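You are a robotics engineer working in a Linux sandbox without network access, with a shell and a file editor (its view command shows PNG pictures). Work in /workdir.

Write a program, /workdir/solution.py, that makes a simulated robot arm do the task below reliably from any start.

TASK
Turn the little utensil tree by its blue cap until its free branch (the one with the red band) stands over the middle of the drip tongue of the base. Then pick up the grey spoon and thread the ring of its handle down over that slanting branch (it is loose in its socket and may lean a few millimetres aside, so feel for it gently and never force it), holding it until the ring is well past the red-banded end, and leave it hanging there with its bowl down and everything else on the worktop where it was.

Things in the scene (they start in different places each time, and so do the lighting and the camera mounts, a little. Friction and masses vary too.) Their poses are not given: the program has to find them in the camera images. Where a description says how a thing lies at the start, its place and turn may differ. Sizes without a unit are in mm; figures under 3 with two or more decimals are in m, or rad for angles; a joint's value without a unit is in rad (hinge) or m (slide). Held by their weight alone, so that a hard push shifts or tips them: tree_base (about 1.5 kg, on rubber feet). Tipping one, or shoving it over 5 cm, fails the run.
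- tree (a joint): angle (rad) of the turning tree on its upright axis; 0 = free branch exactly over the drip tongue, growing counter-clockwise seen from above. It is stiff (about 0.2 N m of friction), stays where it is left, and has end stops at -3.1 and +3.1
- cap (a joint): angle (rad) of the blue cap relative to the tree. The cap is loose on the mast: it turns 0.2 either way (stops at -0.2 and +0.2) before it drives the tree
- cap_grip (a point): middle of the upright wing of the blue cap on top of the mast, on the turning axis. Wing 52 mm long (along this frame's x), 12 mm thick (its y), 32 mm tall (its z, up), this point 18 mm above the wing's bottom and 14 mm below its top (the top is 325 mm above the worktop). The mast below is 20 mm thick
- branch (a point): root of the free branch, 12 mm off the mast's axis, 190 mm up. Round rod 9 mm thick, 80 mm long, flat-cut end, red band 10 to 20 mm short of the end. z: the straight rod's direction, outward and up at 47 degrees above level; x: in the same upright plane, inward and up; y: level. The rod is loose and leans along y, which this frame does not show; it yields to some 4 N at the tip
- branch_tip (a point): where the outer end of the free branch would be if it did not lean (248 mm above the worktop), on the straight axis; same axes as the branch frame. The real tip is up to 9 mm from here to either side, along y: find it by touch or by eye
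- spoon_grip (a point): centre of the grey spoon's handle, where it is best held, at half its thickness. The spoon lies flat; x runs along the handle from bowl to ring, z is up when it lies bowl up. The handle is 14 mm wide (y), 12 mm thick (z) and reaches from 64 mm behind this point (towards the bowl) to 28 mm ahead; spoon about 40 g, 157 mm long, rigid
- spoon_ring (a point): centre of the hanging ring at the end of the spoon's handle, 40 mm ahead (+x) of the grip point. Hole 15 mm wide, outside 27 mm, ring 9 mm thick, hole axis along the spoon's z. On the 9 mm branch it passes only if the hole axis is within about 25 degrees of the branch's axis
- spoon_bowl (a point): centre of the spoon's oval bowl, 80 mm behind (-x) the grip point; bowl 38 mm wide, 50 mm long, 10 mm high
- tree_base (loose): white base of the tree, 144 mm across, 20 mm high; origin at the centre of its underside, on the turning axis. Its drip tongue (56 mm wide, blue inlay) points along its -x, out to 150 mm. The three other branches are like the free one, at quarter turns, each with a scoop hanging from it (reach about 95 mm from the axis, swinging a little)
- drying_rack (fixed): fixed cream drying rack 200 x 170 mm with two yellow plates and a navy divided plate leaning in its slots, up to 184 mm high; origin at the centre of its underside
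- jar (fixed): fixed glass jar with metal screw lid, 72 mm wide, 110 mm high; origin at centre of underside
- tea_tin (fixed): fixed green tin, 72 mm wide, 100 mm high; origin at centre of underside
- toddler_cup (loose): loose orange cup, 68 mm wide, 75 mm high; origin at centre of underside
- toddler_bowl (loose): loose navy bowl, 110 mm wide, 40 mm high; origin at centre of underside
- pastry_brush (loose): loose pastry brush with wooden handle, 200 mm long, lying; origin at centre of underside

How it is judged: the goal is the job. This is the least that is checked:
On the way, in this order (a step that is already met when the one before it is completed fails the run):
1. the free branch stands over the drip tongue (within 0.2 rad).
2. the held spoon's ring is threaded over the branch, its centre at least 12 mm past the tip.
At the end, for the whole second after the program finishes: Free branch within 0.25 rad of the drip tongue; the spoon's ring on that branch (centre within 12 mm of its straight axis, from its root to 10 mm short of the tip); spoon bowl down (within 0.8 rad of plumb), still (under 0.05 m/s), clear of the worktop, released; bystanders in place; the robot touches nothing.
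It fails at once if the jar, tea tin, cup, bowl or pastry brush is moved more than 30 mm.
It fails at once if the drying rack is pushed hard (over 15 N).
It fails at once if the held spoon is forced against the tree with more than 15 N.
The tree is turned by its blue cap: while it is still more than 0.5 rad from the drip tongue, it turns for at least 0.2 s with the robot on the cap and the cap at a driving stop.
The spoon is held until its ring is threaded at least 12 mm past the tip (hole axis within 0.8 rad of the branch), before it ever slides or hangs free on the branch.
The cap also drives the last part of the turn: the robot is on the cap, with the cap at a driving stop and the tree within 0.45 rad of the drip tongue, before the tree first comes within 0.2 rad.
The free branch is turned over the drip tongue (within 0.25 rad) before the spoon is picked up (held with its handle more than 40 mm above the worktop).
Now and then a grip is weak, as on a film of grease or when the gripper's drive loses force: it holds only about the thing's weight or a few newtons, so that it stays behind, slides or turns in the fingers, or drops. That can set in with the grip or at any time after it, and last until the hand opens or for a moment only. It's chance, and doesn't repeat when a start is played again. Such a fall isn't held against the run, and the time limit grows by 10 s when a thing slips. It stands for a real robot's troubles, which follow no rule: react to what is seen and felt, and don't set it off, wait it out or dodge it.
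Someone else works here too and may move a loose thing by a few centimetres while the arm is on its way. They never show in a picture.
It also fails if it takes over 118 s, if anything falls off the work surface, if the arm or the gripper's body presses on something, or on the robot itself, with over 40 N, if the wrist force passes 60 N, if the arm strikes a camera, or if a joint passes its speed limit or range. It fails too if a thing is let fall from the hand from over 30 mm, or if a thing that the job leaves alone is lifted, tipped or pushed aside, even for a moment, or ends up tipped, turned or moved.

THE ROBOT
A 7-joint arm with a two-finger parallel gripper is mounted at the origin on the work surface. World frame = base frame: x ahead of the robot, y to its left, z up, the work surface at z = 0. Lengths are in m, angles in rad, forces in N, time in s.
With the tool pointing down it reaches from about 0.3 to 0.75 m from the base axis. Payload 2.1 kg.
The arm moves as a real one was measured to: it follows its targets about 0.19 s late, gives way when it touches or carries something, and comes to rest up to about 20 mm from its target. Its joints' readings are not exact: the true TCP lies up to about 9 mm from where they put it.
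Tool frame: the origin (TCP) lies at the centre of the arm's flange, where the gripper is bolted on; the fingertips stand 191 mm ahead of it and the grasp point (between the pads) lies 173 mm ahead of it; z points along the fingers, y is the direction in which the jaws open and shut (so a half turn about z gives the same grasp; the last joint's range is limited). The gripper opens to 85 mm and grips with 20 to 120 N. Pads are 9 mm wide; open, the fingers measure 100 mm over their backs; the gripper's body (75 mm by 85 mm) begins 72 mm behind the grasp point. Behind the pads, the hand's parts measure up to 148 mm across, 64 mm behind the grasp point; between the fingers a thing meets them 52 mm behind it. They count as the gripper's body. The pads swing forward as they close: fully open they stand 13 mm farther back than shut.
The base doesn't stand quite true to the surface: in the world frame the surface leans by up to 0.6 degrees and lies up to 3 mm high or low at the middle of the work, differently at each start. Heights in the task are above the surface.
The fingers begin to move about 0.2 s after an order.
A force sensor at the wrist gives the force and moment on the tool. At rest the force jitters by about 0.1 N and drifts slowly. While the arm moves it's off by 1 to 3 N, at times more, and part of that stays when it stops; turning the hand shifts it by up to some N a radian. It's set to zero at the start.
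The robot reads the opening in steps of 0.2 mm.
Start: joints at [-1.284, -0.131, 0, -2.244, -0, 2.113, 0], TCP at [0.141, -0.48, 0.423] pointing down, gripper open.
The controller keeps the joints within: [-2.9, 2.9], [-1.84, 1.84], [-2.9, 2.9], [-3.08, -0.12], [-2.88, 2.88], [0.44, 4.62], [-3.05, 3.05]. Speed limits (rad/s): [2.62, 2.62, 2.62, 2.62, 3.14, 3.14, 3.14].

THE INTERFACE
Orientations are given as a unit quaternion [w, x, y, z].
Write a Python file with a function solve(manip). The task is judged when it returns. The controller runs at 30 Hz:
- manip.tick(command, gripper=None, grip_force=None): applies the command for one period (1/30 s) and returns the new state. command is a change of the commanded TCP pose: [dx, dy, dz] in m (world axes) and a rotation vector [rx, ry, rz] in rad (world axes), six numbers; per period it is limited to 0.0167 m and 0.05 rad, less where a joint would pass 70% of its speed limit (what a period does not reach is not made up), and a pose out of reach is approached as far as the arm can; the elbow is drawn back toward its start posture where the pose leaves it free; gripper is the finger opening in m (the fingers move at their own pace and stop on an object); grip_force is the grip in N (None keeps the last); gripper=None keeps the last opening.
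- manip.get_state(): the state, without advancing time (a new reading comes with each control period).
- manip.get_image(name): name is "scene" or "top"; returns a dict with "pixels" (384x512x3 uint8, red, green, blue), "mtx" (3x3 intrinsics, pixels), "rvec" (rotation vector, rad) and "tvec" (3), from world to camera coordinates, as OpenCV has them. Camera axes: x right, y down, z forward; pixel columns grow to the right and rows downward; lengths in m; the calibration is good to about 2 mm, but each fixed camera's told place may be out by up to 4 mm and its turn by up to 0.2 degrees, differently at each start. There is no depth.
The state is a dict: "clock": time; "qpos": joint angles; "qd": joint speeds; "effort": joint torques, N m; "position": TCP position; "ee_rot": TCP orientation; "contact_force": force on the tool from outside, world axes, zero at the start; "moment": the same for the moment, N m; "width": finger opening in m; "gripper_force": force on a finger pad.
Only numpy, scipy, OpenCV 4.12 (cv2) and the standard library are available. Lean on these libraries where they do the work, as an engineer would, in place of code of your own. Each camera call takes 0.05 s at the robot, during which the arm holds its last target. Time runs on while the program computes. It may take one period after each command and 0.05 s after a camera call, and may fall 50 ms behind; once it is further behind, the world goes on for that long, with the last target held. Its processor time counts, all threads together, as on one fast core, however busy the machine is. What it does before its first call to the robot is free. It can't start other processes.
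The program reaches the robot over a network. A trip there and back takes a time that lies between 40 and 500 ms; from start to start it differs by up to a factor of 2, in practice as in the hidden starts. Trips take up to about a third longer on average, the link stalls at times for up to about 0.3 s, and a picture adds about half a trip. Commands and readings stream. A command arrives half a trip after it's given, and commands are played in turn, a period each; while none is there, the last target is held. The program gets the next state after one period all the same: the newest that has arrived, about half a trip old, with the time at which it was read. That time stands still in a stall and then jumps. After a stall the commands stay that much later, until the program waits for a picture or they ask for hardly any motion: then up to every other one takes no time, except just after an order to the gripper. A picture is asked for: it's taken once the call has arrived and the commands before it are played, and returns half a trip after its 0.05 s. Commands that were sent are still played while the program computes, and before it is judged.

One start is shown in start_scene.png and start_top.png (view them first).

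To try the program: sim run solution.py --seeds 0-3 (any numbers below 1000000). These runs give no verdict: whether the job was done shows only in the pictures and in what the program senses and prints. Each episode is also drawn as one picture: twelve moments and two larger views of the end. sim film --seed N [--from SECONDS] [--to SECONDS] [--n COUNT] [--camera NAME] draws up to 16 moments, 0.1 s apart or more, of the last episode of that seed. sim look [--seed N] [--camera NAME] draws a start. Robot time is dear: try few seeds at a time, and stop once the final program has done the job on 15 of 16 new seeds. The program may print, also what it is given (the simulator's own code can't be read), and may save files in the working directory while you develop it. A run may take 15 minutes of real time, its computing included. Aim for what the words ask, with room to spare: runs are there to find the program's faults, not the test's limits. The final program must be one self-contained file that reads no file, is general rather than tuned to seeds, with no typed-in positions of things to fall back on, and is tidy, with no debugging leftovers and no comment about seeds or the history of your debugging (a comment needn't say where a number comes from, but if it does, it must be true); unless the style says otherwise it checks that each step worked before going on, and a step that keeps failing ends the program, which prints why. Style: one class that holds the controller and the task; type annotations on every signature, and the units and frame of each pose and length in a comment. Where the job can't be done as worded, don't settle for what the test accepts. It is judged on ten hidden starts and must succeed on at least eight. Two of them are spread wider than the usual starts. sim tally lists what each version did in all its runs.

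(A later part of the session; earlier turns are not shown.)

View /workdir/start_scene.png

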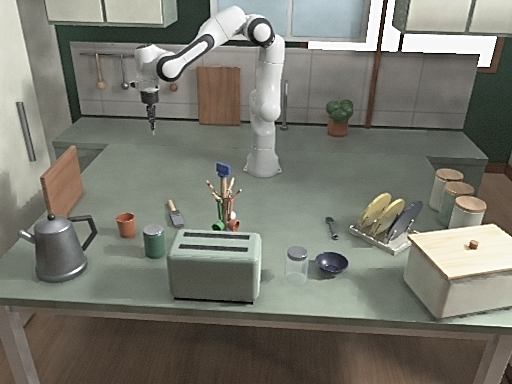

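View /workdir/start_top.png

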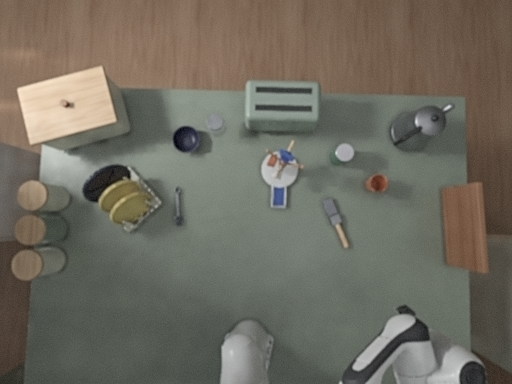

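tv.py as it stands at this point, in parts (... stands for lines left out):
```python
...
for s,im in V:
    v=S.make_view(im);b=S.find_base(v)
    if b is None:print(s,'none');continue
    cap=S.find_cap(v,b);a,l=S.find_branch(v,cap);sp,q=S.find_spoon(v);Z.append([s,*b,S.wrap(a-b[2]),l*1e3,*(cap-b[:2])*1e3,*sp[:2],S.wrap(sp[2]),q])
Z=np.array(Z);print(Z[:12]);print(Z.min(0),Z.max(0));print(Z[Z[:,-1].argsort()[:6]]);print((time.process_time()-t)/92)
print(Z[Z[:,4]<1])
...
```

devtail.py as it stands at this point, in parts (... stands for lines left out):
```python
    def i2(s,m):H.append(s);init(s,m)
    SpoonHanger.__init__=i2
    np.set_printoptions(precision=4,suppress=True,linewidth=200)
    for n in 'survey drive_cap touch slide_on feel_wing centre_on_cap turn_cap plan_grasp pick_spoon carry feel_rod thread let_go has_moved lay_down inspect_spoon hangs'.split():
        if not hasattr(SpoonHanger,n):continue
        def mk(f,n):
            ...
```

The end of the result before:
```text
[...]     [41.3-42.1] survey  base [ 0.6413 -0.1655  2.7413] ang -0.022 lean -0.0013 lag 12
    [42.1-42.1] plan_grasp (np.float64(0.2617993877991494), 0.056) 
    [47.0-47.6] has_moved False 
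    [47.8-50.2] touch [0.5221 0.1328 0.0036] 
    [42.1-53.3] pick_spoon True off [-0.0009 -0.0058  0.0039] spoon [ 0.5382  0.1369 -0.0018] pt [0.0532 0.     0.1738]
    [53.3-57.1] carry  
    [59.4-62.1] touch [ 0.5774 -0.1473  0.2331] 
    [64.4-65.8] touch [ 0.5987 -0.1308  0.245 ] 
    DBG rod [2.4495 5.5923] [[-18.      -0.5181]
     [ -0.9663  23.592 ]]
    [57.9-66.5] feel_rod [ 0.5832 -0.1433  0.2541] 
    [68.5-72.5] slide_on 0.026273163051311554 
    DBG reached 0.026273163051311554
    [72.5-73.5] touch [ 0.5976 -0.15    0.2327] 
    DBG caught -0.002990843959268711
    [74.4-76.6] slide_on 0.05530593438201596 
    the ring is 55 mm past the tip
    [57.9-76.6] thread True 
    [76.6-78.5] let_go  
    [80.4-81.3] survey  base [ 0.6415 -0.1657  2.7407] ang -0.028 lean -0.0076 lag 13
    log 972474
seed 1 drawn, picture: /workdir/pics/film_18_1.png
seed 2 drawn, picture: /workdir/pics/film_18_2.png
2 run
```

```bash
cd /workdir; python3 pl.py 972474 57 79 rod z2.png; python3 pl.py 8467 8 31; cp z.png z3.png; cat > a7.py <<'E'
from u import *;import solution as S,sys
L=[]
for k in sys.argv[1:]:
  log,ims,ev=pickle.load(open(f'data/run_{k}.pkl','rb'));v=S.make_view(ims[0][1]);b=S.find_base(v)
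  for n,im,s,_ in ims[-4:]:
    P=S.make_view(im)['camera']@np.r_[b[:2]-[.06,0],.2,1];L.append(crop(im['pixels'],P[:2]/P[2],80,100,6))
cv2.imwrite('z.png',grid(L,4))
E
python3 a7.py 8467 972474
```

View /workdir/z.png

View /workdir/z2.png

View /workdir/z3.png

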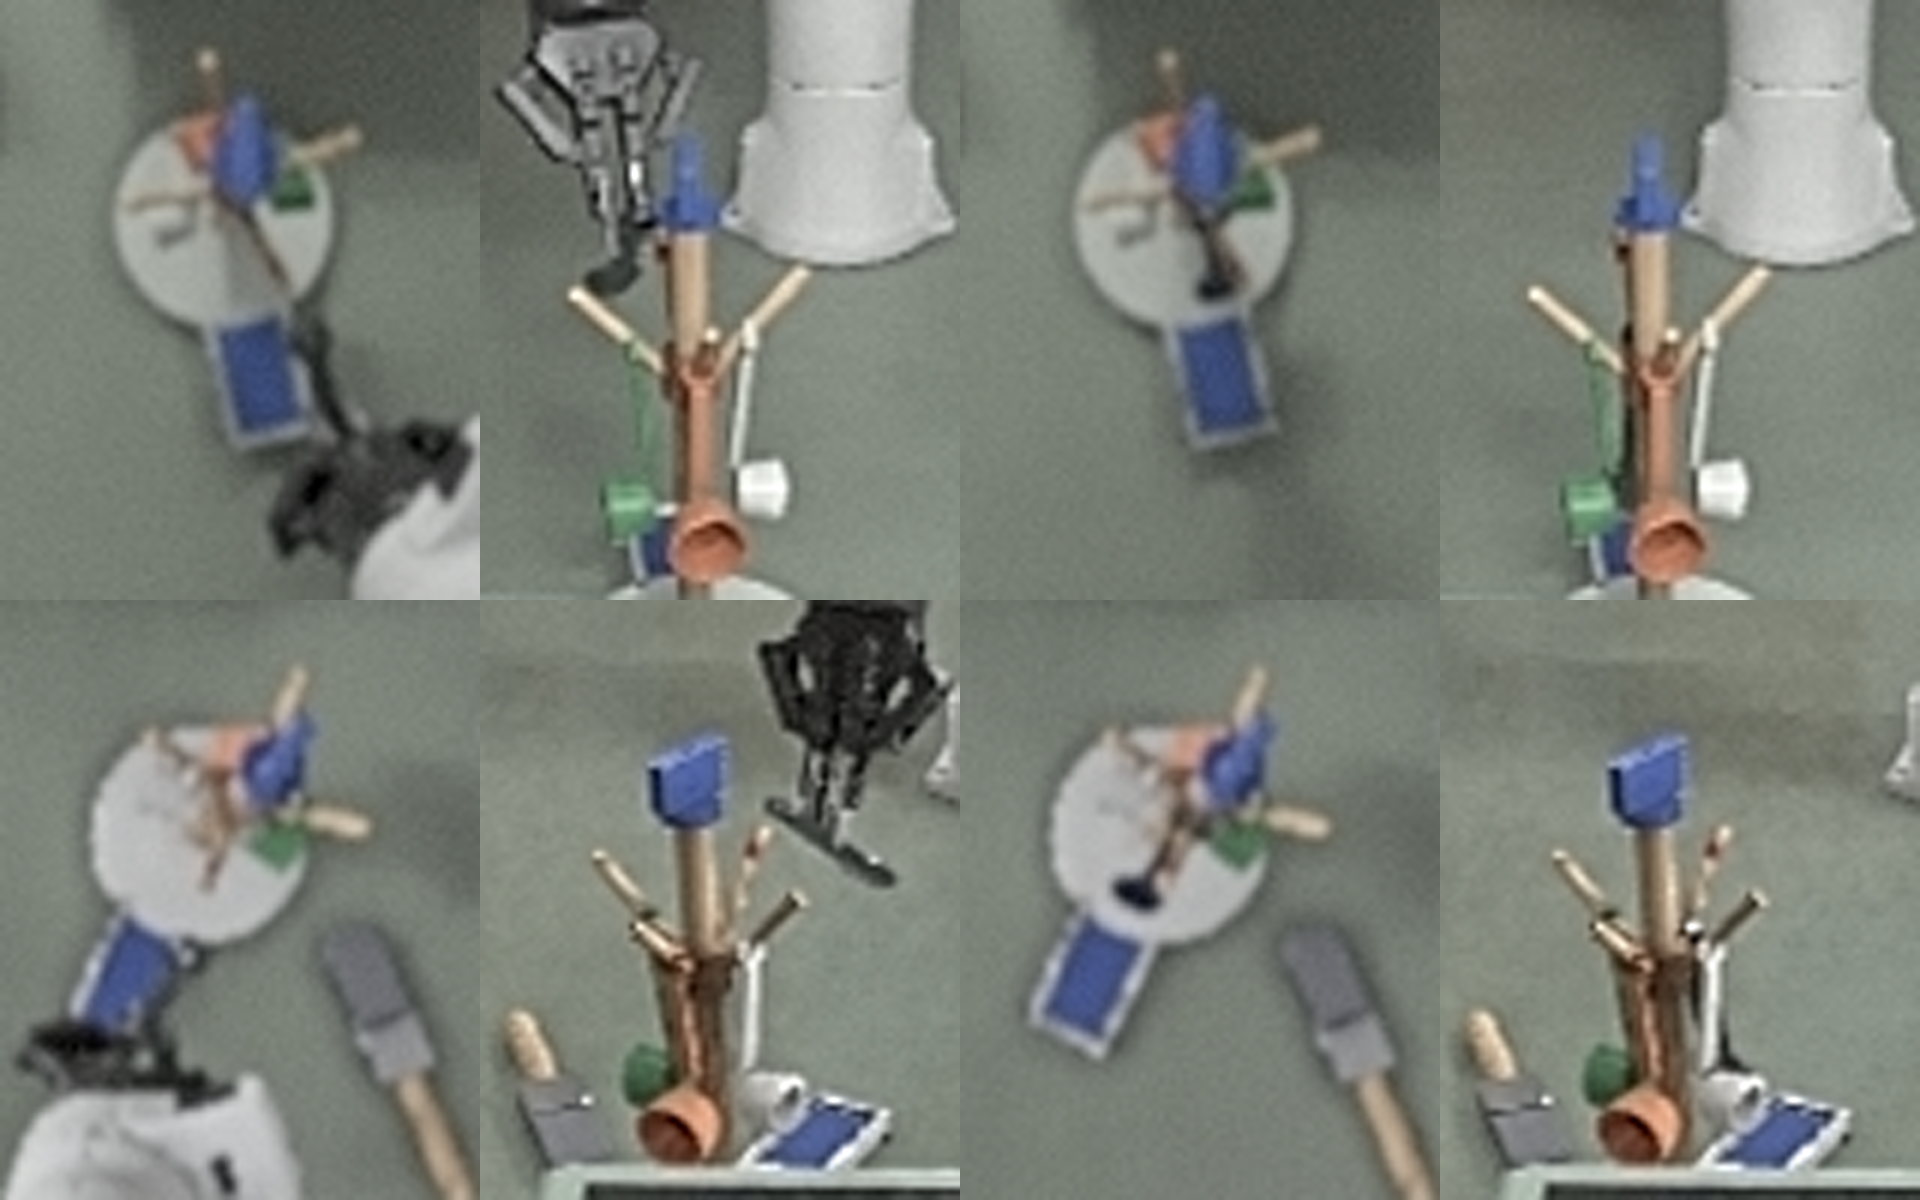

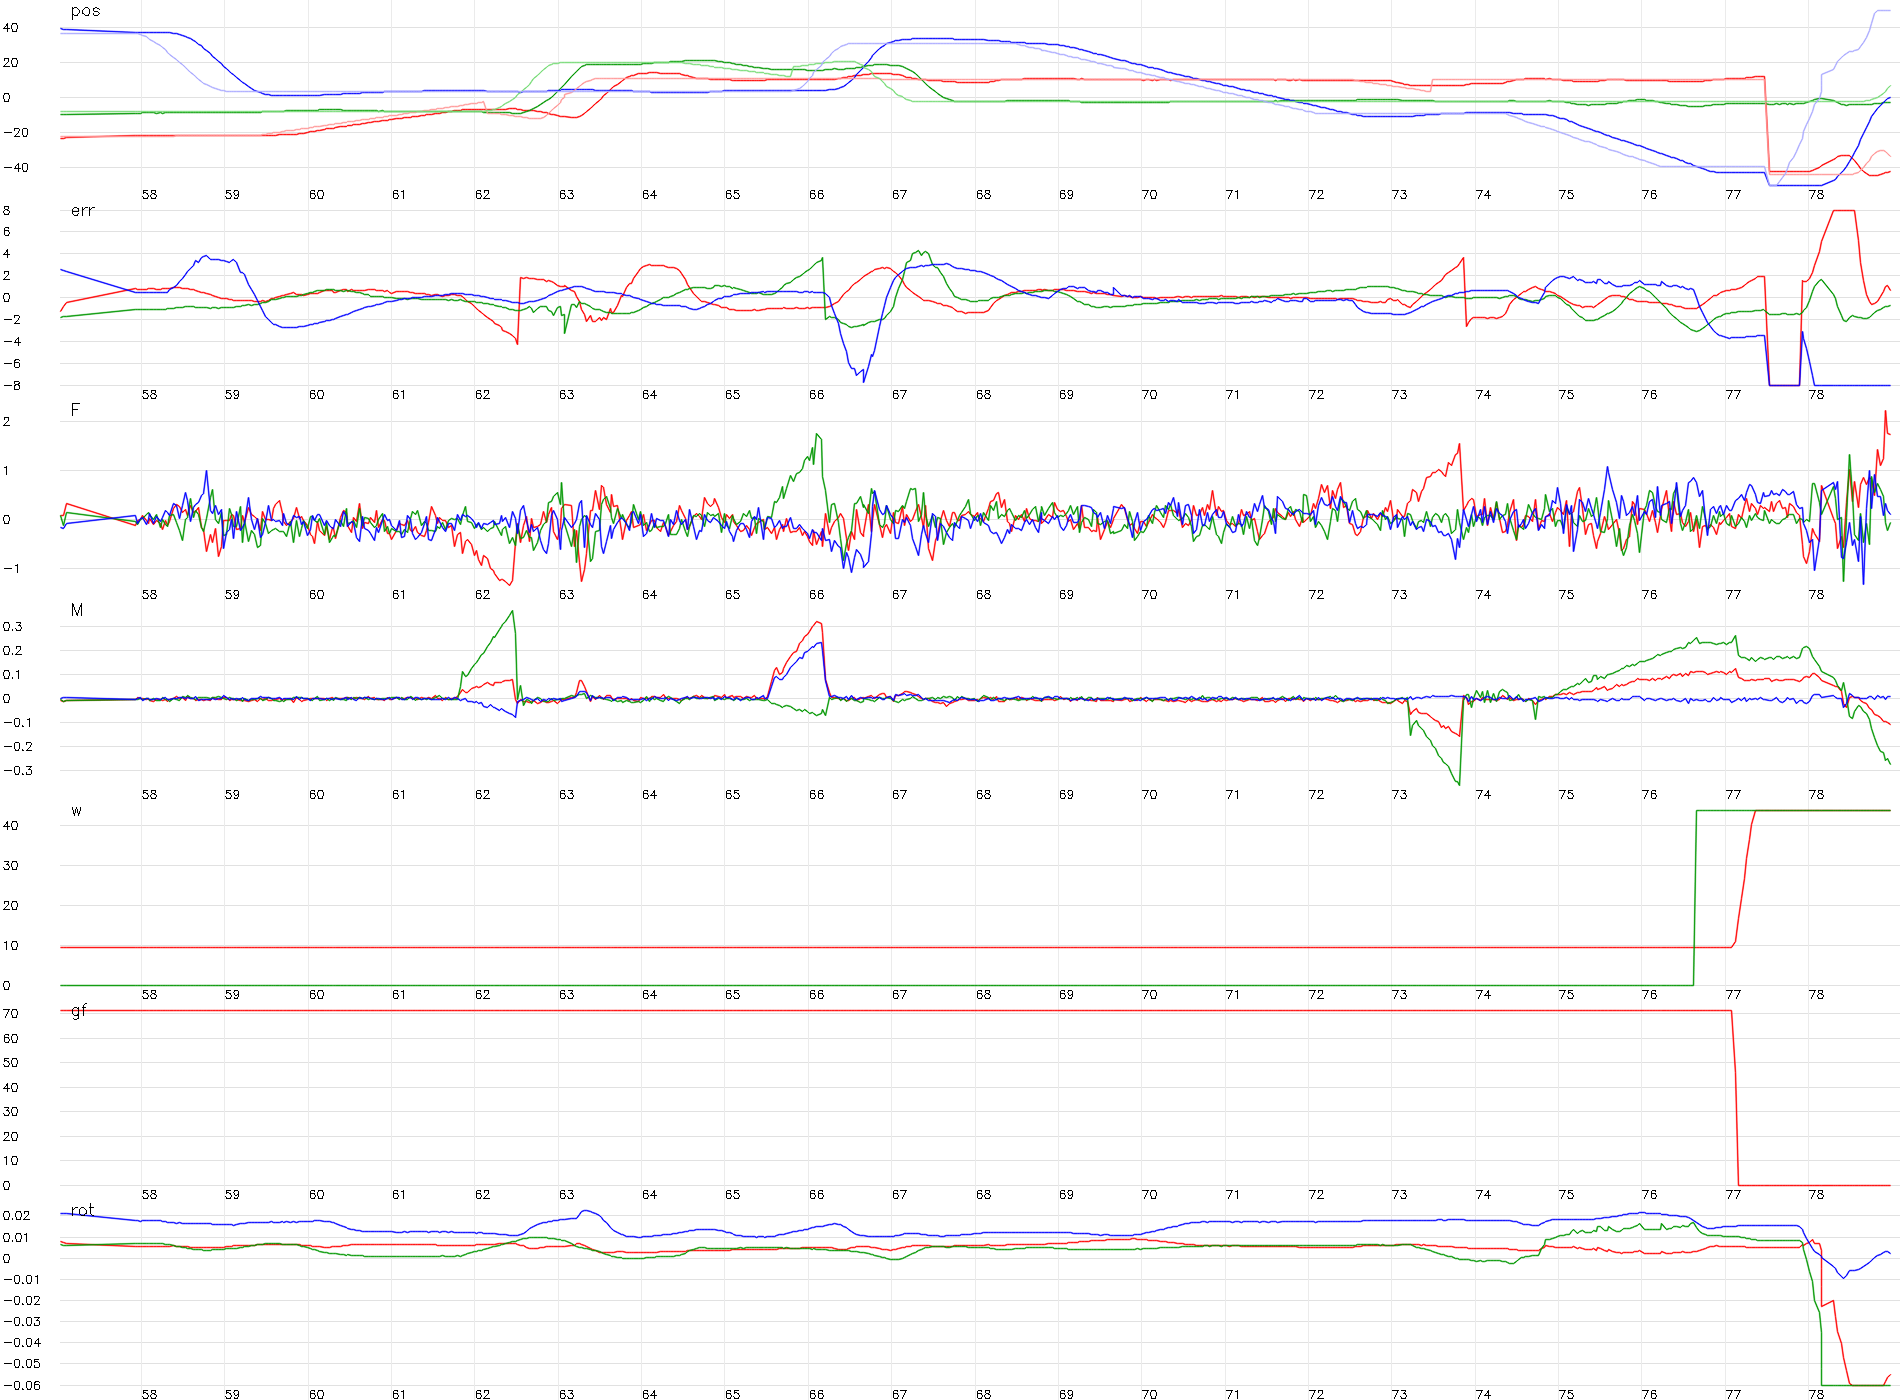

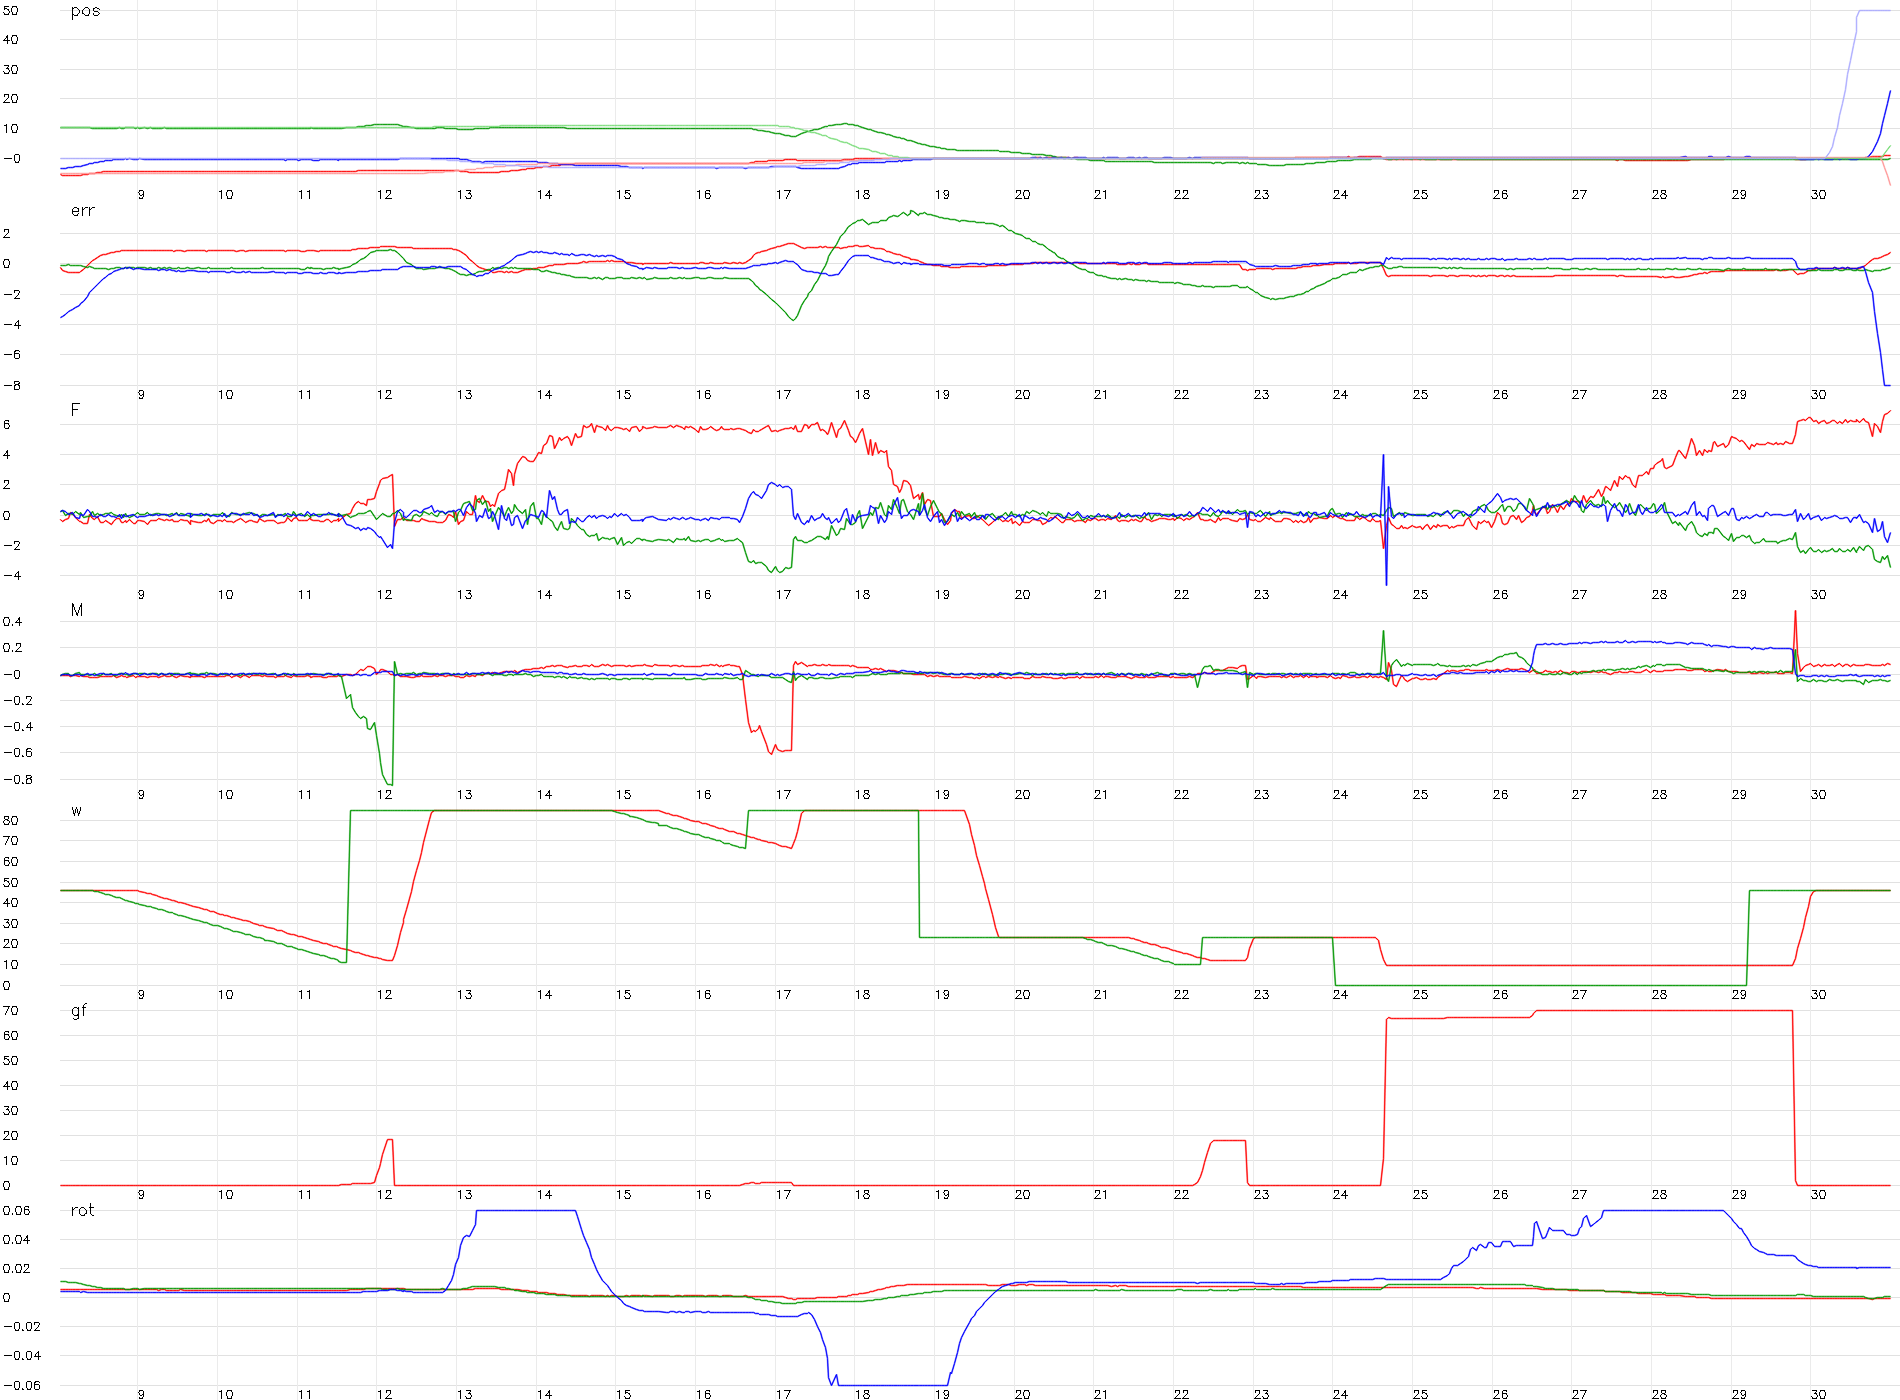

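```bash
cd /workdir; cat > ed.py <<'E'
exec(open('ed1.py').read())
between('def find_spoon','def find_plates','''def worktop_colour(top: View, channel: str) -> float:
    """A channel's usual value on the worktop within the arm's reach."""
    x, y = np.meshgrid(np.linspace(0.3, 0.7, 30), np.linspace(-0.35, 0.35, 30))
    return float(np.median(sample(top, channel, place([0, 0, 0], x, y, 0.0))))


def mark_spoon(top: View, empty: View | None) -> View:
    """Add the channel "spoon": how far (0 to 1) each pixel has gone to the spoon's grey from its
    colour in a view without the spoon, or else from the worktop's."""
    along, span = 0.0, 0.0
    for channel, weight, grey in (("grey", 1.0, 0.075), ("red", 0.5, 0.03), ("light", 0.08, -0.2)):
        worktop = worktop_colour(top, channel)
        behind = worktop if empty is None else cv2.GaussianBlur(empty[channel], (0, 0), 0.5)
        along = along + weight ** 2 * (top[channel] - behind) * (worktop + grey - behind)
        span = span + weight ** 2 * (worktop + grey - behind) ** 2
    return dict(top, spoon=np.clip(along / np.maximum(span, 0.002), -0.3, 1.3).astype(np.float32))


def without_spoon(top: View, spoon: Array) -> View:
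    """The view with the worktop's colour painted over the spoon at a flat pose."""
    x, y, _, near = spoon_template()
    outline = cv2.convexHull(project(top, place(spoon, x[near], y[near], 0.0)).round().astype(np.int32))
    return {channel: cv2.fillConvexPoly(top[channel].copy(), outline, worktop_colour(top, channel))
            for channel in ("grey", "red", "light")}


def find_spoon(top: View) -> tuple[Array, float]:
    """Flat pose of the lying spoon in a marked view, and how well it fits (up to 1)."""
    x, y, shape, near = spoon_template()
    height = HANDLE_THICKNESS / 2
    gx, gy = np.meshgrid(*[np.arange(-120, 121) * 0.004] * 2)  # m, about the middle of the reach
    row, column = np.argwhere((x == 0) & (y == 0))[0]
    guesses = []
    for yaw in np.arange(0, 2 * np.pi, np.pi / 24):
        points = place([0.45, 0.0, yaw], gx, gy, height)
        misfit = cv2.matchTemplate(sample(top, "spoon", points), shape, cv2.TM_SQDIFF,
                                   mask=near.astype(np.float32))
        origins = points[row:row + misfit.shape[0], column:column + misfit.shape[1], :2]
        misfit[abs(np.linalg.norm(origins, axis=-1) - 0.52) > 0.28] = np.inf
        best = np.unravel_index(misfit.argmin(), misfit.shape)
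        guesses.append((misfit[best], np.r_[origins[best], yaw]))

    def score(pose: Array) -> float:
        return likeness(sample(top, "spoon", place(pose, x[near], y[near], height)), shape[near])

    guesses.sort(key=lambda guess: guess[0])
    return max((maximise(score, pose, [0.003, 0.003, 0.05]) for _, pose in guesses[:5]),
               key=lambda fit: fit[1])


def find_hanging_bowl(top: View, branch: Sequence[float]) -> Array | None:
    """Where (m, world) a marked view shows the spoon's bowl below a branch (flat pose)."""
    out, aside = np.meshgrid(np.arange(0.02, 0.12, 0.002), np.arange(-0.05, 0.051, 0.002))
    points = place(branch, out, aside, 0.09)
    bowl = ndimage.gaussian_filter(sample(top, "spoon", points), (3.0, 1.5))
    weight = np.clip(bowl - 0.7 * bowl.max(), 0, None)
    print("DBG bowl", bowl.max(), np.tensordot(weight, out) / weight.sum(), np.tensordot(weight, aside) / weight.sum())
    return np.tensordot(weight, points) / weight.sum() if bowl.max() > 0.45 else None


def find_free_spot(top: View, near: Array) -> Array:
    """A roomy spot of bare worktop (m, world) within easy reach, close to a point (m, world)."""
    x, y = np.meshgrid(np.arange(0.2, 0.75, 0.005), np.arange(-0.5, 0.5, 0.005))
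    points = place([0, 0, 0], x, y, 0.0)
    bare = abs(sample(top, "grey", points) - worktop_colour(top, "grey")) < 0.035
    room = 0.005 * ndimage.distance_transform_edt(bare | (x < 0.32))
    merit = np.minimum(room, 0.16) - 0.1 * np.hypot(x - near[0], y - near[1])
    merit[(abs(np.hypot(x, y) - 0.48) > 0.07) | (x < 0.4)] = -np.inf
    return points[np.unravel_index(merit.argmax(), merit.shape)]


''')
between('def sample(','def lift','''def project(view: View, points: Array) -> Array:
    """Pixels (column, row) of world points (m)."""
    rays = points @ view["camera"][:, :3].T + view["camera"][:, 3]
    return rays[..., :2] / rays[..., 2:]


def sample(view: View, channel: str, points: Array) -> Array:
    """A channel's values where world points (m) appear."""
    return ndimage.map_coordinates(view[channel], np.moveaxis(project(view, points), -1, 0)[::-1],
                                   order=1, mode="nearest")


''')
between('    def has_moved','    def stand_back','''    def has_moved(self, channel: str, points: Array) -> bool:
        """Whether what the scene camera saw at world points (m) in the survey has left them."""
        now, then = self.picture("scene"), sample(self.scene, channel, points)
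        shift, match = maximise(
            lambda shift: likeness(sample(now, channel, points + np.r_[shift, 0]), then),
            np.zeros(2), [0.006, 0.003])
        print("DBG moved", channel, shift, match)
        return match < 0.6 or np.linalg.norm(shift) > 0.007

    def tree_has_moved(self) -> bool:
        """Whether the cap has left its place since the survey."""
        aside, height = np.meshgrid(np.arange(-0.04, 0.041, 0.003), np.arange(0.26, 0.345, 0.003))
        return self.has_moved("blue", place([*self.cap, 0], 0, aside, height))

''')
between('        aside, height = np.meshgrid(np.arange(-0.04, 0.041, 0.004)','            print("the tree was moved','        if self.tree_has_moved():\n')
rep('''        self.jaws = 0.023
        self.settle(0.0015, 1.0)
        self.wait(0.4)
        self.goal = self.feel_wing(centre, WING_THICKNESS)
''','''        self.jaws = 0.023
        if abs((centre - first) @ heading(yaw)) > 0.005:  # off its axis the loose cap gave way
            self.settle(0.0015, 1.0)
            self.wait(0.4)
            self.goal = self.feel_wing(centre, WING_THICKNESS)
''')
rep('''        centre = self.feel_wing(self.goal, WING_THICKNESS)
        self.jaws = 0.085
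        self.wait(0.7, correct=False)
        self.move(centre - 0.003 * UP, 0.03, yaw + side)
        self.settle(0.002, 0.5)
        centre = self.feel_wing(centre, WING_LENGTH)
''','''        first = self.feel_wing(self.goal, WING_THICKNESS)
        self.jaws = 0.085
        self.wait(0.5, correct=False)
        self.move(first - 0.003 * UP, 0.03, yaw + side)
        self.settle(0.003, 0.5)
        centre = self.feel_wing(first, WING_LENGTH)
''')
rep('''then its thickness again, now on the axis."""''','''and if need be its thickness again."""''')
rep('''                self.wait(0.3, correct=False)
            self.settle(0.001, 1.2)''','''            self.settle(0.0012, 1.2)''')
rep('''        self.jaws = 0.046
        self.move(above''','''        self.jaws = 0.042
        self.move(above''')
rep('self.set_jaws(0.046, 20)','self.set_jaws(0.036, 20)')
rep('np.linalg.norm(swing) / 0.85','np.linalg.norm(swing) / 0.9')
rep('''        self.spoon = np.zeros(3)  # flat pose at which the spoon was picked up
''','''        self.spoon = np.zeros(3)  # flat pose at which the spoon last lay
        self.empty: View | None = None  # the top view without the spoon
        self.worktop_felt = False
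''')
rep('''if -push @ direction > threshold or np.linalg.norm(push) > 1.6 * threshold:''','''if -push @ direction > threshold or np.linalg.norm(push) > threshold + 1.0:''')
between('    def pick_spoon','def solve(','''    def pick_spoon(self) -> bool:
        """One go at gripping the spoon and lifting it. On success its ring is the steered point."""
        spoon, quality = find_spoon(mark_spoon(self.top, self.empty))
        if quality < 0.6:
            print("the spoon cannot be seen")
            return False
        lay_still = np.linalg.norm(spoon[:2] - self.spoon[:2]) < 0.003
        self.spoon = spoon
        self.slant, span = self.plan_grasp()
        ahead = np.arctan2(spoon[1], spoon[0])
        yaw = ahead + np.clip(wrap(spoon[2] - ahead), -WRIST_TURN - 0.1, WRIST_TURN + 0.1)
        offset = self.offset * [0.7, 0.7, 1]  # the errors at the cap carry over only in part
        grip = place(spoon, RING_X - span, 0.0, 0.0) + offset
        self.jaws, self.grip = SPOON_JAWS, 20
        high = np.r_[grip[:2], CAP_TOP + 0.04]
        self.move(grip + 0.2 * UP, 0.25, yaw, -self.slant, via=[high, high])
        self.wait(0.3)
        if not self.move(grip + 0.07 * UP, 0.1, guard=5.0):
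            print("the way to the spoon is blocked")
            return False
        x, y, _, near = spoon_template()
        if not lay_still and self.has_moved("grey", place(spoon, x[near], y[near], 0.006)):
            print("the spoon was moved")
            return False
        self.wait(0.3)
        if not self.move(grip + 0.022 * UP, 0.05, guard=3.0):
            print("the way to the spoon is blocked")
            return False
        self.wait(0.3)
        bottom = self.touch(grip - 0.018 * UP, 0.016, 2.0)
        if bottom is None:
            print("the fingers did not reach the worktop")
            return False
        self.goal = np.r_[grip[:2], bottom[2] + 0.003]
        self.settle(0.0012, 0.6)
        self.set_jaws(0.0, 70)
        if self.holding() and self.state["gripper_force"] < 35:
            print("the grip is weak; gripping again")
            self.set_jaws(0.024, 20)
            self.set_jaws(0.0, 70)
        if not self.holding():
            print("the jaws did not close on the handle")
            self.set_jaws(SPOON_JAWS, 20)
            return False
        # The lower corner of a fingertip touched, while the open pads stood a little way back.
        offset[2] = bottom[2] + 0.0015 - 0.0045 * abs(np.sin(self.slant))
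        if not self.worktop_felt:
            self.offset[2], self.worktop_felt = offset[2], True
            self.empty = without_spoon(self.top, spoon)
        ring = place(spoon, RING_X, 0.0, HANDLE_THICKNESS / 2) + offset
        self.steer(self.turn().inv().apply(ring - self.state["position"]) * [1, 0, 1])
        return True

    def lay_down(self) -> None:
        """Put the spoon on bare worktop, however it now sits in the fingers, and let it go."""
        spot = find_free_spot(self.top, self.goal) + self.offset
        yaw = np.arctan2(spot[1], spot[0])
        self.steer(FINGERTIPS)
        start = spot - 0.03 * heading(yaw)
        level = np.r_[start[:2], max(self.goal[2], 0.2)]
        self.move(start + 0.12 * UP, 0.18, yaw, -self.slant, via=[level, level])
        self.wait(0.7)
        contact = self.touch(start - 0.015 * UP, 0.04, 1.2)
        if contact is not None and contact[2] - spot[2] > 0.015 and self.holding():
            # It hangs bowl down: ease the grip and let it pivot flat about the bowl's tip.
            self.grip, height, length = 20, contact[2] - spot[2], 0.095
            ahead = heading(yaw) * (length - np.sqrt(max(length ** 2 - height ** 2, 0.0)))
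            self.move(start + ahead + 0.01 * UP, 0.04, via=[self.goal + 0.8 * ahead], guard=10.0)
        self.set_jaws(SPOON_JAWS, 20)

    # ------------------------------------------------------------ hanging the spoon

    def carry(self) -> bool:
        """Lift the ring and bring it round the tree to just below the free branch's end."""
        tip, yaw, (inward, sideways, outward) = self.rod()
        stand_off = tip + 0.02 * outward - 0.03 * inward
        aside = (self.goal - stand_off) @ sideways
        lifted = np.r_[self.goal[:2], stand_off[2] + 0.02]
        corner = stand_off + sideways * aside + 0.03 * outward
        arrived = self.move(stand_off, 0.16, yaw, np.pi / 2 - ROD_SLOPE - self.slant,
                            via=[lifted, lifted, corner, corner], carrying=True)
        self.wait(0.2)
        return arrived and self.holding()

    def feel_rod(self, side: float) -> Array | None:
        """Touch the branch with the outside of the ring, from below and from one side (+1 or -1).

        Returns the place of its tip (m, world). Ends just off the tip, beside the branch.
        """
        tip, _, (inward, sideways, outward) = self.rod()
        apart = RING_OUTER + ROD_RADIUS  # m between the centres at a touch
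        level = tip - 0.014 * outward
        self.move(tip + 0.02 * outward - 0.03 * inward, 0.05)
        self.wait(0.3)
        if not self.move(level - (apart + 0.011) * inward, 0.035, guard=2.0, carrying=True):
            return None
        self.settle(0.003, 0.4)
        below = self.touch(level - (apart - 0.016) * inward, 0.008, 0.6)
        if below is None:
            return None
        centre = level + inward * ((below - level) @ inward + apart)
        start = centre + side * (apart + 0.011) * sideways
        self.move(start, 0.04, via=[self.goal - 0.008 * inward, start - (apart + 0.008) * inward,
                                    start - apart * inward], guard=2.5, carrying=True)
        self.settle(0.003, 0.4)
        beside = self.touch(centre + side * (apart - 0.013) * sideways, 0.008, 0.6)
        if beside is None:
            return None
        plane = np.array([inward, sideways])
        touches = (np.array([below, beside]) - centre) @ plane.T
        fit = optimize.least_squares(
            lambda rod: 1000 * (np.linalg.norm(touches - rod, axis=1) - apart), np.zeros(2))
        self.move(self.goal + 0.003 * side * sideways + 0.03 * outward, 0.045)
        print("DBG rod", (centre + fit.x @ plane - level) @ plane.T * 1000)
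        return centre + fit.x @ plane + 0.014 * outward

    def slide_on(self, tip: Array, depth: float, speed: float, dip: float = 0.0) -> float:
        """Slide the ring along the branch to a depth (m) past its tip (m, world), giving way to
        side forces, while the bowl dips by an angle (rad). Returns the depth reached (m)."""
        _, _, (_, _, outward) = self.rod()
        resting, tilt = self.load(10), self.tilt
        distance = depth - (tip - self.goal) @ outward
        ticks = max(int(distance / speed / PERIOD), 1)
        for tick in range(ticks + len(self.recent)):
            push = self.push(resting)
            along = push @ outward
            across = push - along * outward
            if along > 2.0 or np.linalg.norm(across) > 4 or not self.holding():
                self.goal = self.goal + outward * ((self.position() - self.goal) @ outward + 0.002)
                break
            if tick < ticks:
                self.goal = self.goal - outward * distance / ticks
                self.tilt = tilt + dip * (tick + 1) / ticks
            self.give_way(across)
            self.step()
        return float((tip - self.position()) @ outward)

    def thread(self, tip: Array) -> bool:
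        """One go at threading the ring well down the branch whose tip (m, world) was felt."""
        _, _, (inward, _, outward) = self.rod()
        self.move(tip + 0.016 * outward, 0.035)
        self.settle(0.0015, 1.2)
        if self.slide_on(tip, 0.028, 0.013) < 0.022:
            return False
        # Only a threaded ring cannot be drawn away from the branch.
        caught = self.touch(self.goal - 0.009 * inward, 0.008, 0.6)
        print("DBG caught", None if caught is None else (caught - tip) @ inward)
        if caught is None:
            return False
        self.goal = self.goal + inward * ((caught - self.goal) @ inward + RING_HOLE - ROD_RADIUS)
        self.wait(0.9)
        depth = self.slide_on(tip, 0.056, 0.018, np.radians(12))
        print(f"the ring is {1000 * depth:.0f} mm past the tip")
        return depth > 0.03

    def withdraw(self, distance: float, speed: float, tilt: float) -> None:
        """Back away parallel to the branch by a distance (m) at a speed (m/s), to a tilt (rad)."""
        _, _, (_, _, outward) = self.rod()
        self.move(self.goal + distance * outward, speed, tilt=tilt)

    def hang_spoon(self) -> None:
        """Take the gripped spoon to the branch. Ends with the hand empty: the spoon is threaded
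        and let go, or it was lost, or it is laid down to be gripped afresh."""
        if self.carry() and self.tree_has_moved():
            print("the tree was moved")
            ring = self.point
            self.stand_back()
            self.survey()
            self.steer(ring)
            self.carry()
        tip, _, (_, _, outward) = self.rod()
        tilt = self.tilt
        for side in (1.0, -1.0):
            if not self.holding():
                break
            felt = self.feel_rod(side)
            if felt is not None and self.thread(felt):
                self.set_jaws(SPOON_JAWS, 20)
                self.steer(FINGERTIPS)
                self.withdraw(0.08, 0.09, min(tilt, 0.2))
                return
            print("the ring did not go onto the branch")
            self.withdraw(max(0.025 - (self.goal - tip) @ outward, 0.0), 0.035, tilt)
            if felt is None:
                break
        if self.holding():
            print("laying the spoon down to grip it afresh")
            self.withdraw(0.04, 0.08, min(tilt, 0.2))
            self.lay_down()
        else:
            print("the spoon slipped out of the fingers")
            self.jaws = SPOON_JAWS

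    def hangs(self) -> bool:
        """Whether the spoon is seen on the free branch; if so, wait until it stops swinging."""
        if self.empty is None:
            return False
        branch = [*self.cap, self.branch]
        bowls = [find_hanging_bowl(mark_spoon(self.top, self.empty), branch)]
        while bowls[-1] is not None and len(bowls) < 12 and self.state["clock"] < TIME_LIMIT - 3:
            bowls.append(find_hanging_bowl(mark_spoon(self.picture("top"), self.empty), branch))
            if bowls[-1] is not None and len(bowls) > 2 and np.ptp(bowls[-3:], axis=0).max() < 0.002:
                break
        return bowls[-1] is not None

    def run(self) -> None:
        """The whole task."""
        self.survey()
        self.turn_tree()
        for _ in range(5):
            gripped = self.pick_spoon()
            if gripped:
                self.hang_spoon()
            self.stand_back()
            self.survey()
            if gripped and self.hangs():
                print(f"the spoon hangs on the free branch, {self.tree_angle():+.2f} rad from the tongue")
                return
        raise RuntimeError("the spoon could not be hung on the branch")


''')
rep('PERIOD = 1 / 30  # s','PERIOD, TIME_LIMIT = 1 / 30, 118.0  # s')
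rep('guard: float = np.inf) -> bool:','guard: float = np.inf, carrying: bool = False) -> bool:')
rep('''        Stops and returns False if the wrist force changes by more than `guard` (N).
''','''        Stops and returns False at a push of more than `guard` (N), or if what it is `carrying`
        is lost.
''')
rep('''            if np.linalg.norm(self.push(resting)) > guard:
                self.goal = self.position()
                return False
''','''            if np.linalg.norm(self.push(resting)) > guard:
                self.goal = self.position()
                return False
            if carrying and not self.holding():
                return False
''')
rep('''        """One go at gripping the spoon and lifting it. On success''','''        """One go at gripping the spoon. On success''')
open('solution.py','w').write(s)
E
python3 ed.py; sed -i 's/S.find_spoon(v)/S.find_spoon(S.mark_spoon(v,None))/' tv.py; python3 tv.py | tail -10; sed -i 's/survey drive_cap touch slide_on feel_wing/survey drive_cap slide_on hang_spoon/' devtail.py; sh dev.sh 3-6
```

```text
 [11.     0.536 -0.243  2.714  1.248 -1.764 -2.697 -2.087  0.466  0.35   0.121  0.955]]
[  0.      0.462  -0.303   2.632   1.044  -8.319 -13.489 -11.947   0.39    0.037  -1.014   0.825] [179.      0.698   0.026   3.408   2.424   9.      6.117   6.382   0.665   0.364   0.821   0.981]
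[[177.      0.521  -0.256   3.06    2.134   4.004  -2.21   -2.549   0.576   0.27   -0.603   0.825]
 [157.      0.561  -0.16    2.8     1.54   -4.385  -0.216 -10.473   0.611   0.297  -0.662   0.923]
 [160.      0.594  -0.096   3.106   1.972   3.971  -8.866  -6.004   0.574   0.173  -0.483   0.933]
 [159.      0.563  -0.227   2.889   2.424   3.967   0.435   4.791   0.633   0.122  -0.711   0.938]
 [  8.      0.581  -0.115   3.267   2.271  -4.091   1.465  -0.031   0.613   0.069  -0.603   0.941]
 [151.      0.559  -0.257   3.153   1.736  -6.776  -7.199  -4.852   0.658   0.079  -1.014   0.944]]
0.3824357139130435
[]
seed 3: ran (81.57 s, 0.64 s of it while the program computed)
  peaks (forces smoothed over 0.04 s; joint_speed as a share of its limit): {'wrist_N': 7.92, 'joint_speed': 0.56}
  printed:
    [0.0-0.9] survey  base [ 0.6651 -0.2606  3.1331] ang 1.125 lean 0.0004 lag 15
    DBG moved blue [0.     0.0001] 0.9979345202445984
    [4.4-5.0] has_moved False 
    [7.2-17.7] centre_on_cap  off [ 0.002  -0.0055  0.    ] spoon [0. 0. 0.] pt [0.    0.    0.191]
    [19.9-23.4] drive_cap  
    [0.9-25.0] turn_cap  
    [27.5-28.7] survey  base [ 0.6723 -0.2615  2.9423] ang 0.238 lean 0.0052 lag 15
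    DBG moved blue [0. 0.] 0.9995251297950745
    [32.0-32.6] has_moved False 
    [37.4-39.2] drive_cap  
    [28.7-40.7] turn_cap  
    [43.4-44.5] survey  base [ 0.6763 -0.2627  2.8791] ang 0.084 lean 0.0027 lag 15
    DBG moved blue [0.0001 0.0001] 0.9994816780090332
    [47.8-48.4] has_moved False 
    [53.2-55.1] drive_cap  
    [44.5-56.7] turn_cap  
    [59.3-60.4] survey  base [ 0.6757 -0.2624  5.3775] ang -2.448 lean 0.0019 lag 15
    DBG moved blue [0.0002 0.0001] 0.9994103908538818
    [63.5-64.0] has_moved False 
    [68.6-74.3] drive_cap  
    [60.4-75.8] turn_cap  
    [78.8-79.9] survey  base [ 0.6768 -0.2635  2.871 ] ang 2.479 lean -0.0063 lag 16
    stopped: the tree would not turn to the tongue
    log 372
seed 4: ran (83.33 s, 0.92 s of it while the program computed)
  peaks (forces smoothed over 0.04 s; joint_speed as a share of its limit): {'wrist_N': 7.04, 'joint_speed': 0.64}
  printed:
    [0.0-0.9] survey  base [ 0.5664 -0.0179  2.7074] ang 1.880 lean 0.0017 lag 15
    DBG moved blue [0.0001 0.    ] 0.9988361597061157
    [4.6-5.3] has_moved False 
    [7.4-18.2] centre_on_cap  off [ 0.0072 -0.0033  0.    ] spoon [0. 0. 0.] pt [0.    0.    0.191]
    [20.6-25.1] drive_cap  
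    [0.9-26.7] turn_cap  
    [28.3-29.4] survey  base [ 0.5746 -0.0193  2.3968] ang 0.331 lean 0.0069 lag 15
    DBG moved blue [0.0006 0.0002] 0.9987112879753113
    [31.9-32.5] has_moved False 
    [36.9-38.8] drive_cap  
    [29.4-40.3] turn_cap  
    [42.0-43.2] survey  base [ 0.574  -0.0194  2.3952] ang 0.033 lean 0.0044 lag 16
    the free branch stands +0.03 rad from the tongue
    [43.2-43.2] plan_grasp (np.float64(0.2617993877991494), 0.056) 
    DBG moved grey [ 0.0006 -0.0001] 0.9495029449462891
    [46.7-47.2] has_moved False 
    the grip is weak; gripping again
    [43.2-54.3] pick_spoon True off [ 0.0072 -0.0033  0.0063] spoon [0.4711 0.1992 0.2212] pt [ 0.0546 -0.      0.1729]
    [54.3-57.1] carry True 
    DBG moved blue [-0.0001 -0.    ] 0.9994943141937256
    [57.1-57.7] has_moved False 
    DBG rod [2.8447 1.0559]
    [57.7-66.1] feel_rod [0.5336 0.0186 0.2568] 
    [68.3-72.2] slide_on 0.02758553873615161 
    DBG caught -0.003377378837647203
    [74.0-76.0] slide_on 0.05408164322746478 
    the ring is 54 mm past the tip
    [66.1-76.0] thread True 
    [54.3-77.9] hang_spoon  
    [79.3-80.6] survey  base [ 0.5741 -0.0195  2.3946] ang 0.019 lean 0.0090 lag 15
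    DBG bowl 1.0481077 0.04884362781806047 0.012405416717705939
    DBG bowl 1.0517603 0.04874952067348822 0.012397600949012768
    DBG bowl 1.0537746 0.04883027719512982 0.01238579887210449
    [80.6-81.8] hangs True 
    the spoon hangs on the free branch, +0.02 rad from the tongue
    log 998182
seed 5: ran (65.98 s, 0.87 s of it while the program computed)
  peaks (forces smoothed over 0.04 s; joint_speed as a share of its limit): {'wrist_N': 6.0, 'joint_speed': 0.55}
  printed:
    [0.0-0.8] survey  base [0.5104 0.0192 2.8776] ang 1.139 lean -0.0016 lag 14
    DBG moved blue [-0.0005 -0.0001] 0.9967793226242065
    [4.7-5.3] has_moved False 
    [7.4-18.4] centre_on_cap  off [ 0.0046 -0.0052  0.    ] spoon [0. 0. 0.] pt [0.    0.    0.191]
    [20.3-23.7] drive_cap  
    [0.8-25.2] turn_cap  
    [26.6-27.6] survey  base [0.5112 0.0198 2.8604] ang 0.049 lean 0.0008 lag 15
    the free branch stands +0.05 rad from the tongue
    [27.6-27.6] plan_grasp (np.float64(0.4188790204786391), 0.072) 
    DBG moved grey [ 0.0002 -0.    ] 0.9743741750717163
    [31.0-31.5] has_moved False 
    [27.6-36.9] pick_spoon True off [ 0.0046 -0.0052  0.0033] spoon [0.4714 0.1626 6.3104] pt [0.0624 0.     0.1606]
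    [36.9-39.7] carry True 
    DBG moved blue [-0.0004  0.0008] 0.9592531323432922
    [39.7-40.4] has_moved False 
    DBG rod [1.9969 4.5065]
    [40.4-48.6] feel_rod [0.4512 0.0297 0.2531] 
    [50.9-54.7] slide_on 0.02567863155535656 
    DBG caught -0.002952352843880875
    [56.6-58.6] slide_on 0.05220927534936153 
    the ring is 52 mm past the tip
    [48.6-58.6] thread True 
    [36.9-60.5] hang_spoon  
    [61.5-62.8] survey  base [0.5111 0.0198 2.8598] ang 0.065 lean 0.0019 lag 14
    DBG bowl 0.6945573 0.03417980681454369 0.007502393567125238
    DBG bowl 0.67353666 0.03644005855164793 0.0076698103427578004
    DBG bowl 0.68031365 0.03584239157006813 0.007598723399710143
    DBG bowl 0.6879817 0.03484108024644223 0.007553018962939712
    [62.8-64.5] hangs True 
    the spoon hangs on the free branch, +0.07 rad from the tongue
    log 993462
seed 6: ran (66.31 s, 0.79 s of it while the program computed)
  peaks (forces smoothed over 0.04 s; joint_speed as a share of its limit): {'wrist_N': 5.53, 'joint_speed': 0.67}
  printed:
    [0.0-0.6] survey  base [ 0.4998 -0.2142  2.9699] ang 2.348 lean 0.0012 lag 11
    DBG moved blue [-0.0001 -0.0001] 0.998852550983429
    [4.9-5.5] has_moved False 
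    [7.5-18.2] centre_on_cap  off [ 0.0005 -0.0046  0.    ] spoon [0. 0. 0.] pt [0.    0.    0.191]
    [19.8-25.0] drive_cap  
    [0.6-26.5] turn_cap  
    [28.4-29.2] survey  base [ 0.5025 -0.2148  2.915 ] ang 0.077 lean 0.0065 lag 11
    the free branch stands +0.08 rad from the tongue
    [29.2-29.2] plan_grasp (np.float64(0.2617993877991494), 0.056) 
    DBG moved grey [0.0003 0.0003] 0.9866265058517456
    [33.3-33.7] has_moved False 
    [29.2-38.4] pick_spoon True off [ 0.0005 -0.0046  0.007 ] spoon [0.5838 0.3064 6.0409] pt [0.0527 0.     0.1737]
    [38.4-44.0] carry True 
    DBG moved blue [-0.0014  0.0001] 0.9676927924156189
    [44.0-44.4] has_moved False 
    DBG rod [-4.9274  5.7511]
    [44.4-50.8] feel_rod [ 0.4368 -0.2116  0.2521] 
    [52.7-56.4] slide_on 0.02782780336673635 
    DBG caught -0.002542974143154112
    [58.0-59.9] slide_on 0.053678550063567004 
    the ring is 54 mm past the tip
    [50.8-59.9] thread True 
    [38.4-61.6] hang_spoon  
    [63.4-64.1] survey  base [ 0.5024 -0.2149  2.9153] ang 0.090 lean 0.0045 lag 11
    DBG bowl 1.209394 0.05255699184956865 0.0061058716106842615
    DBG bowl 1.2131548 0.05262534507109984 0.0061492961817289134
    DBG bowl 1.207852 0.052590306979011125 0.006146329337154148
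    [64.1-64.8] hangs True 
    the spoon hangs on the free branch, +0.09 rad from the tongue
    log 975413
seed 3 drawn, picture: /workdir/pics/film_22_3.png
seed 4 drawn, picture: /workdir/pics/film_22_4.png
seed 5 drawn, picture: /workdir/pics/film_22_5.png
seed 6 drawn, picture: /workdir/pics/film_22_6.png
4 run
```

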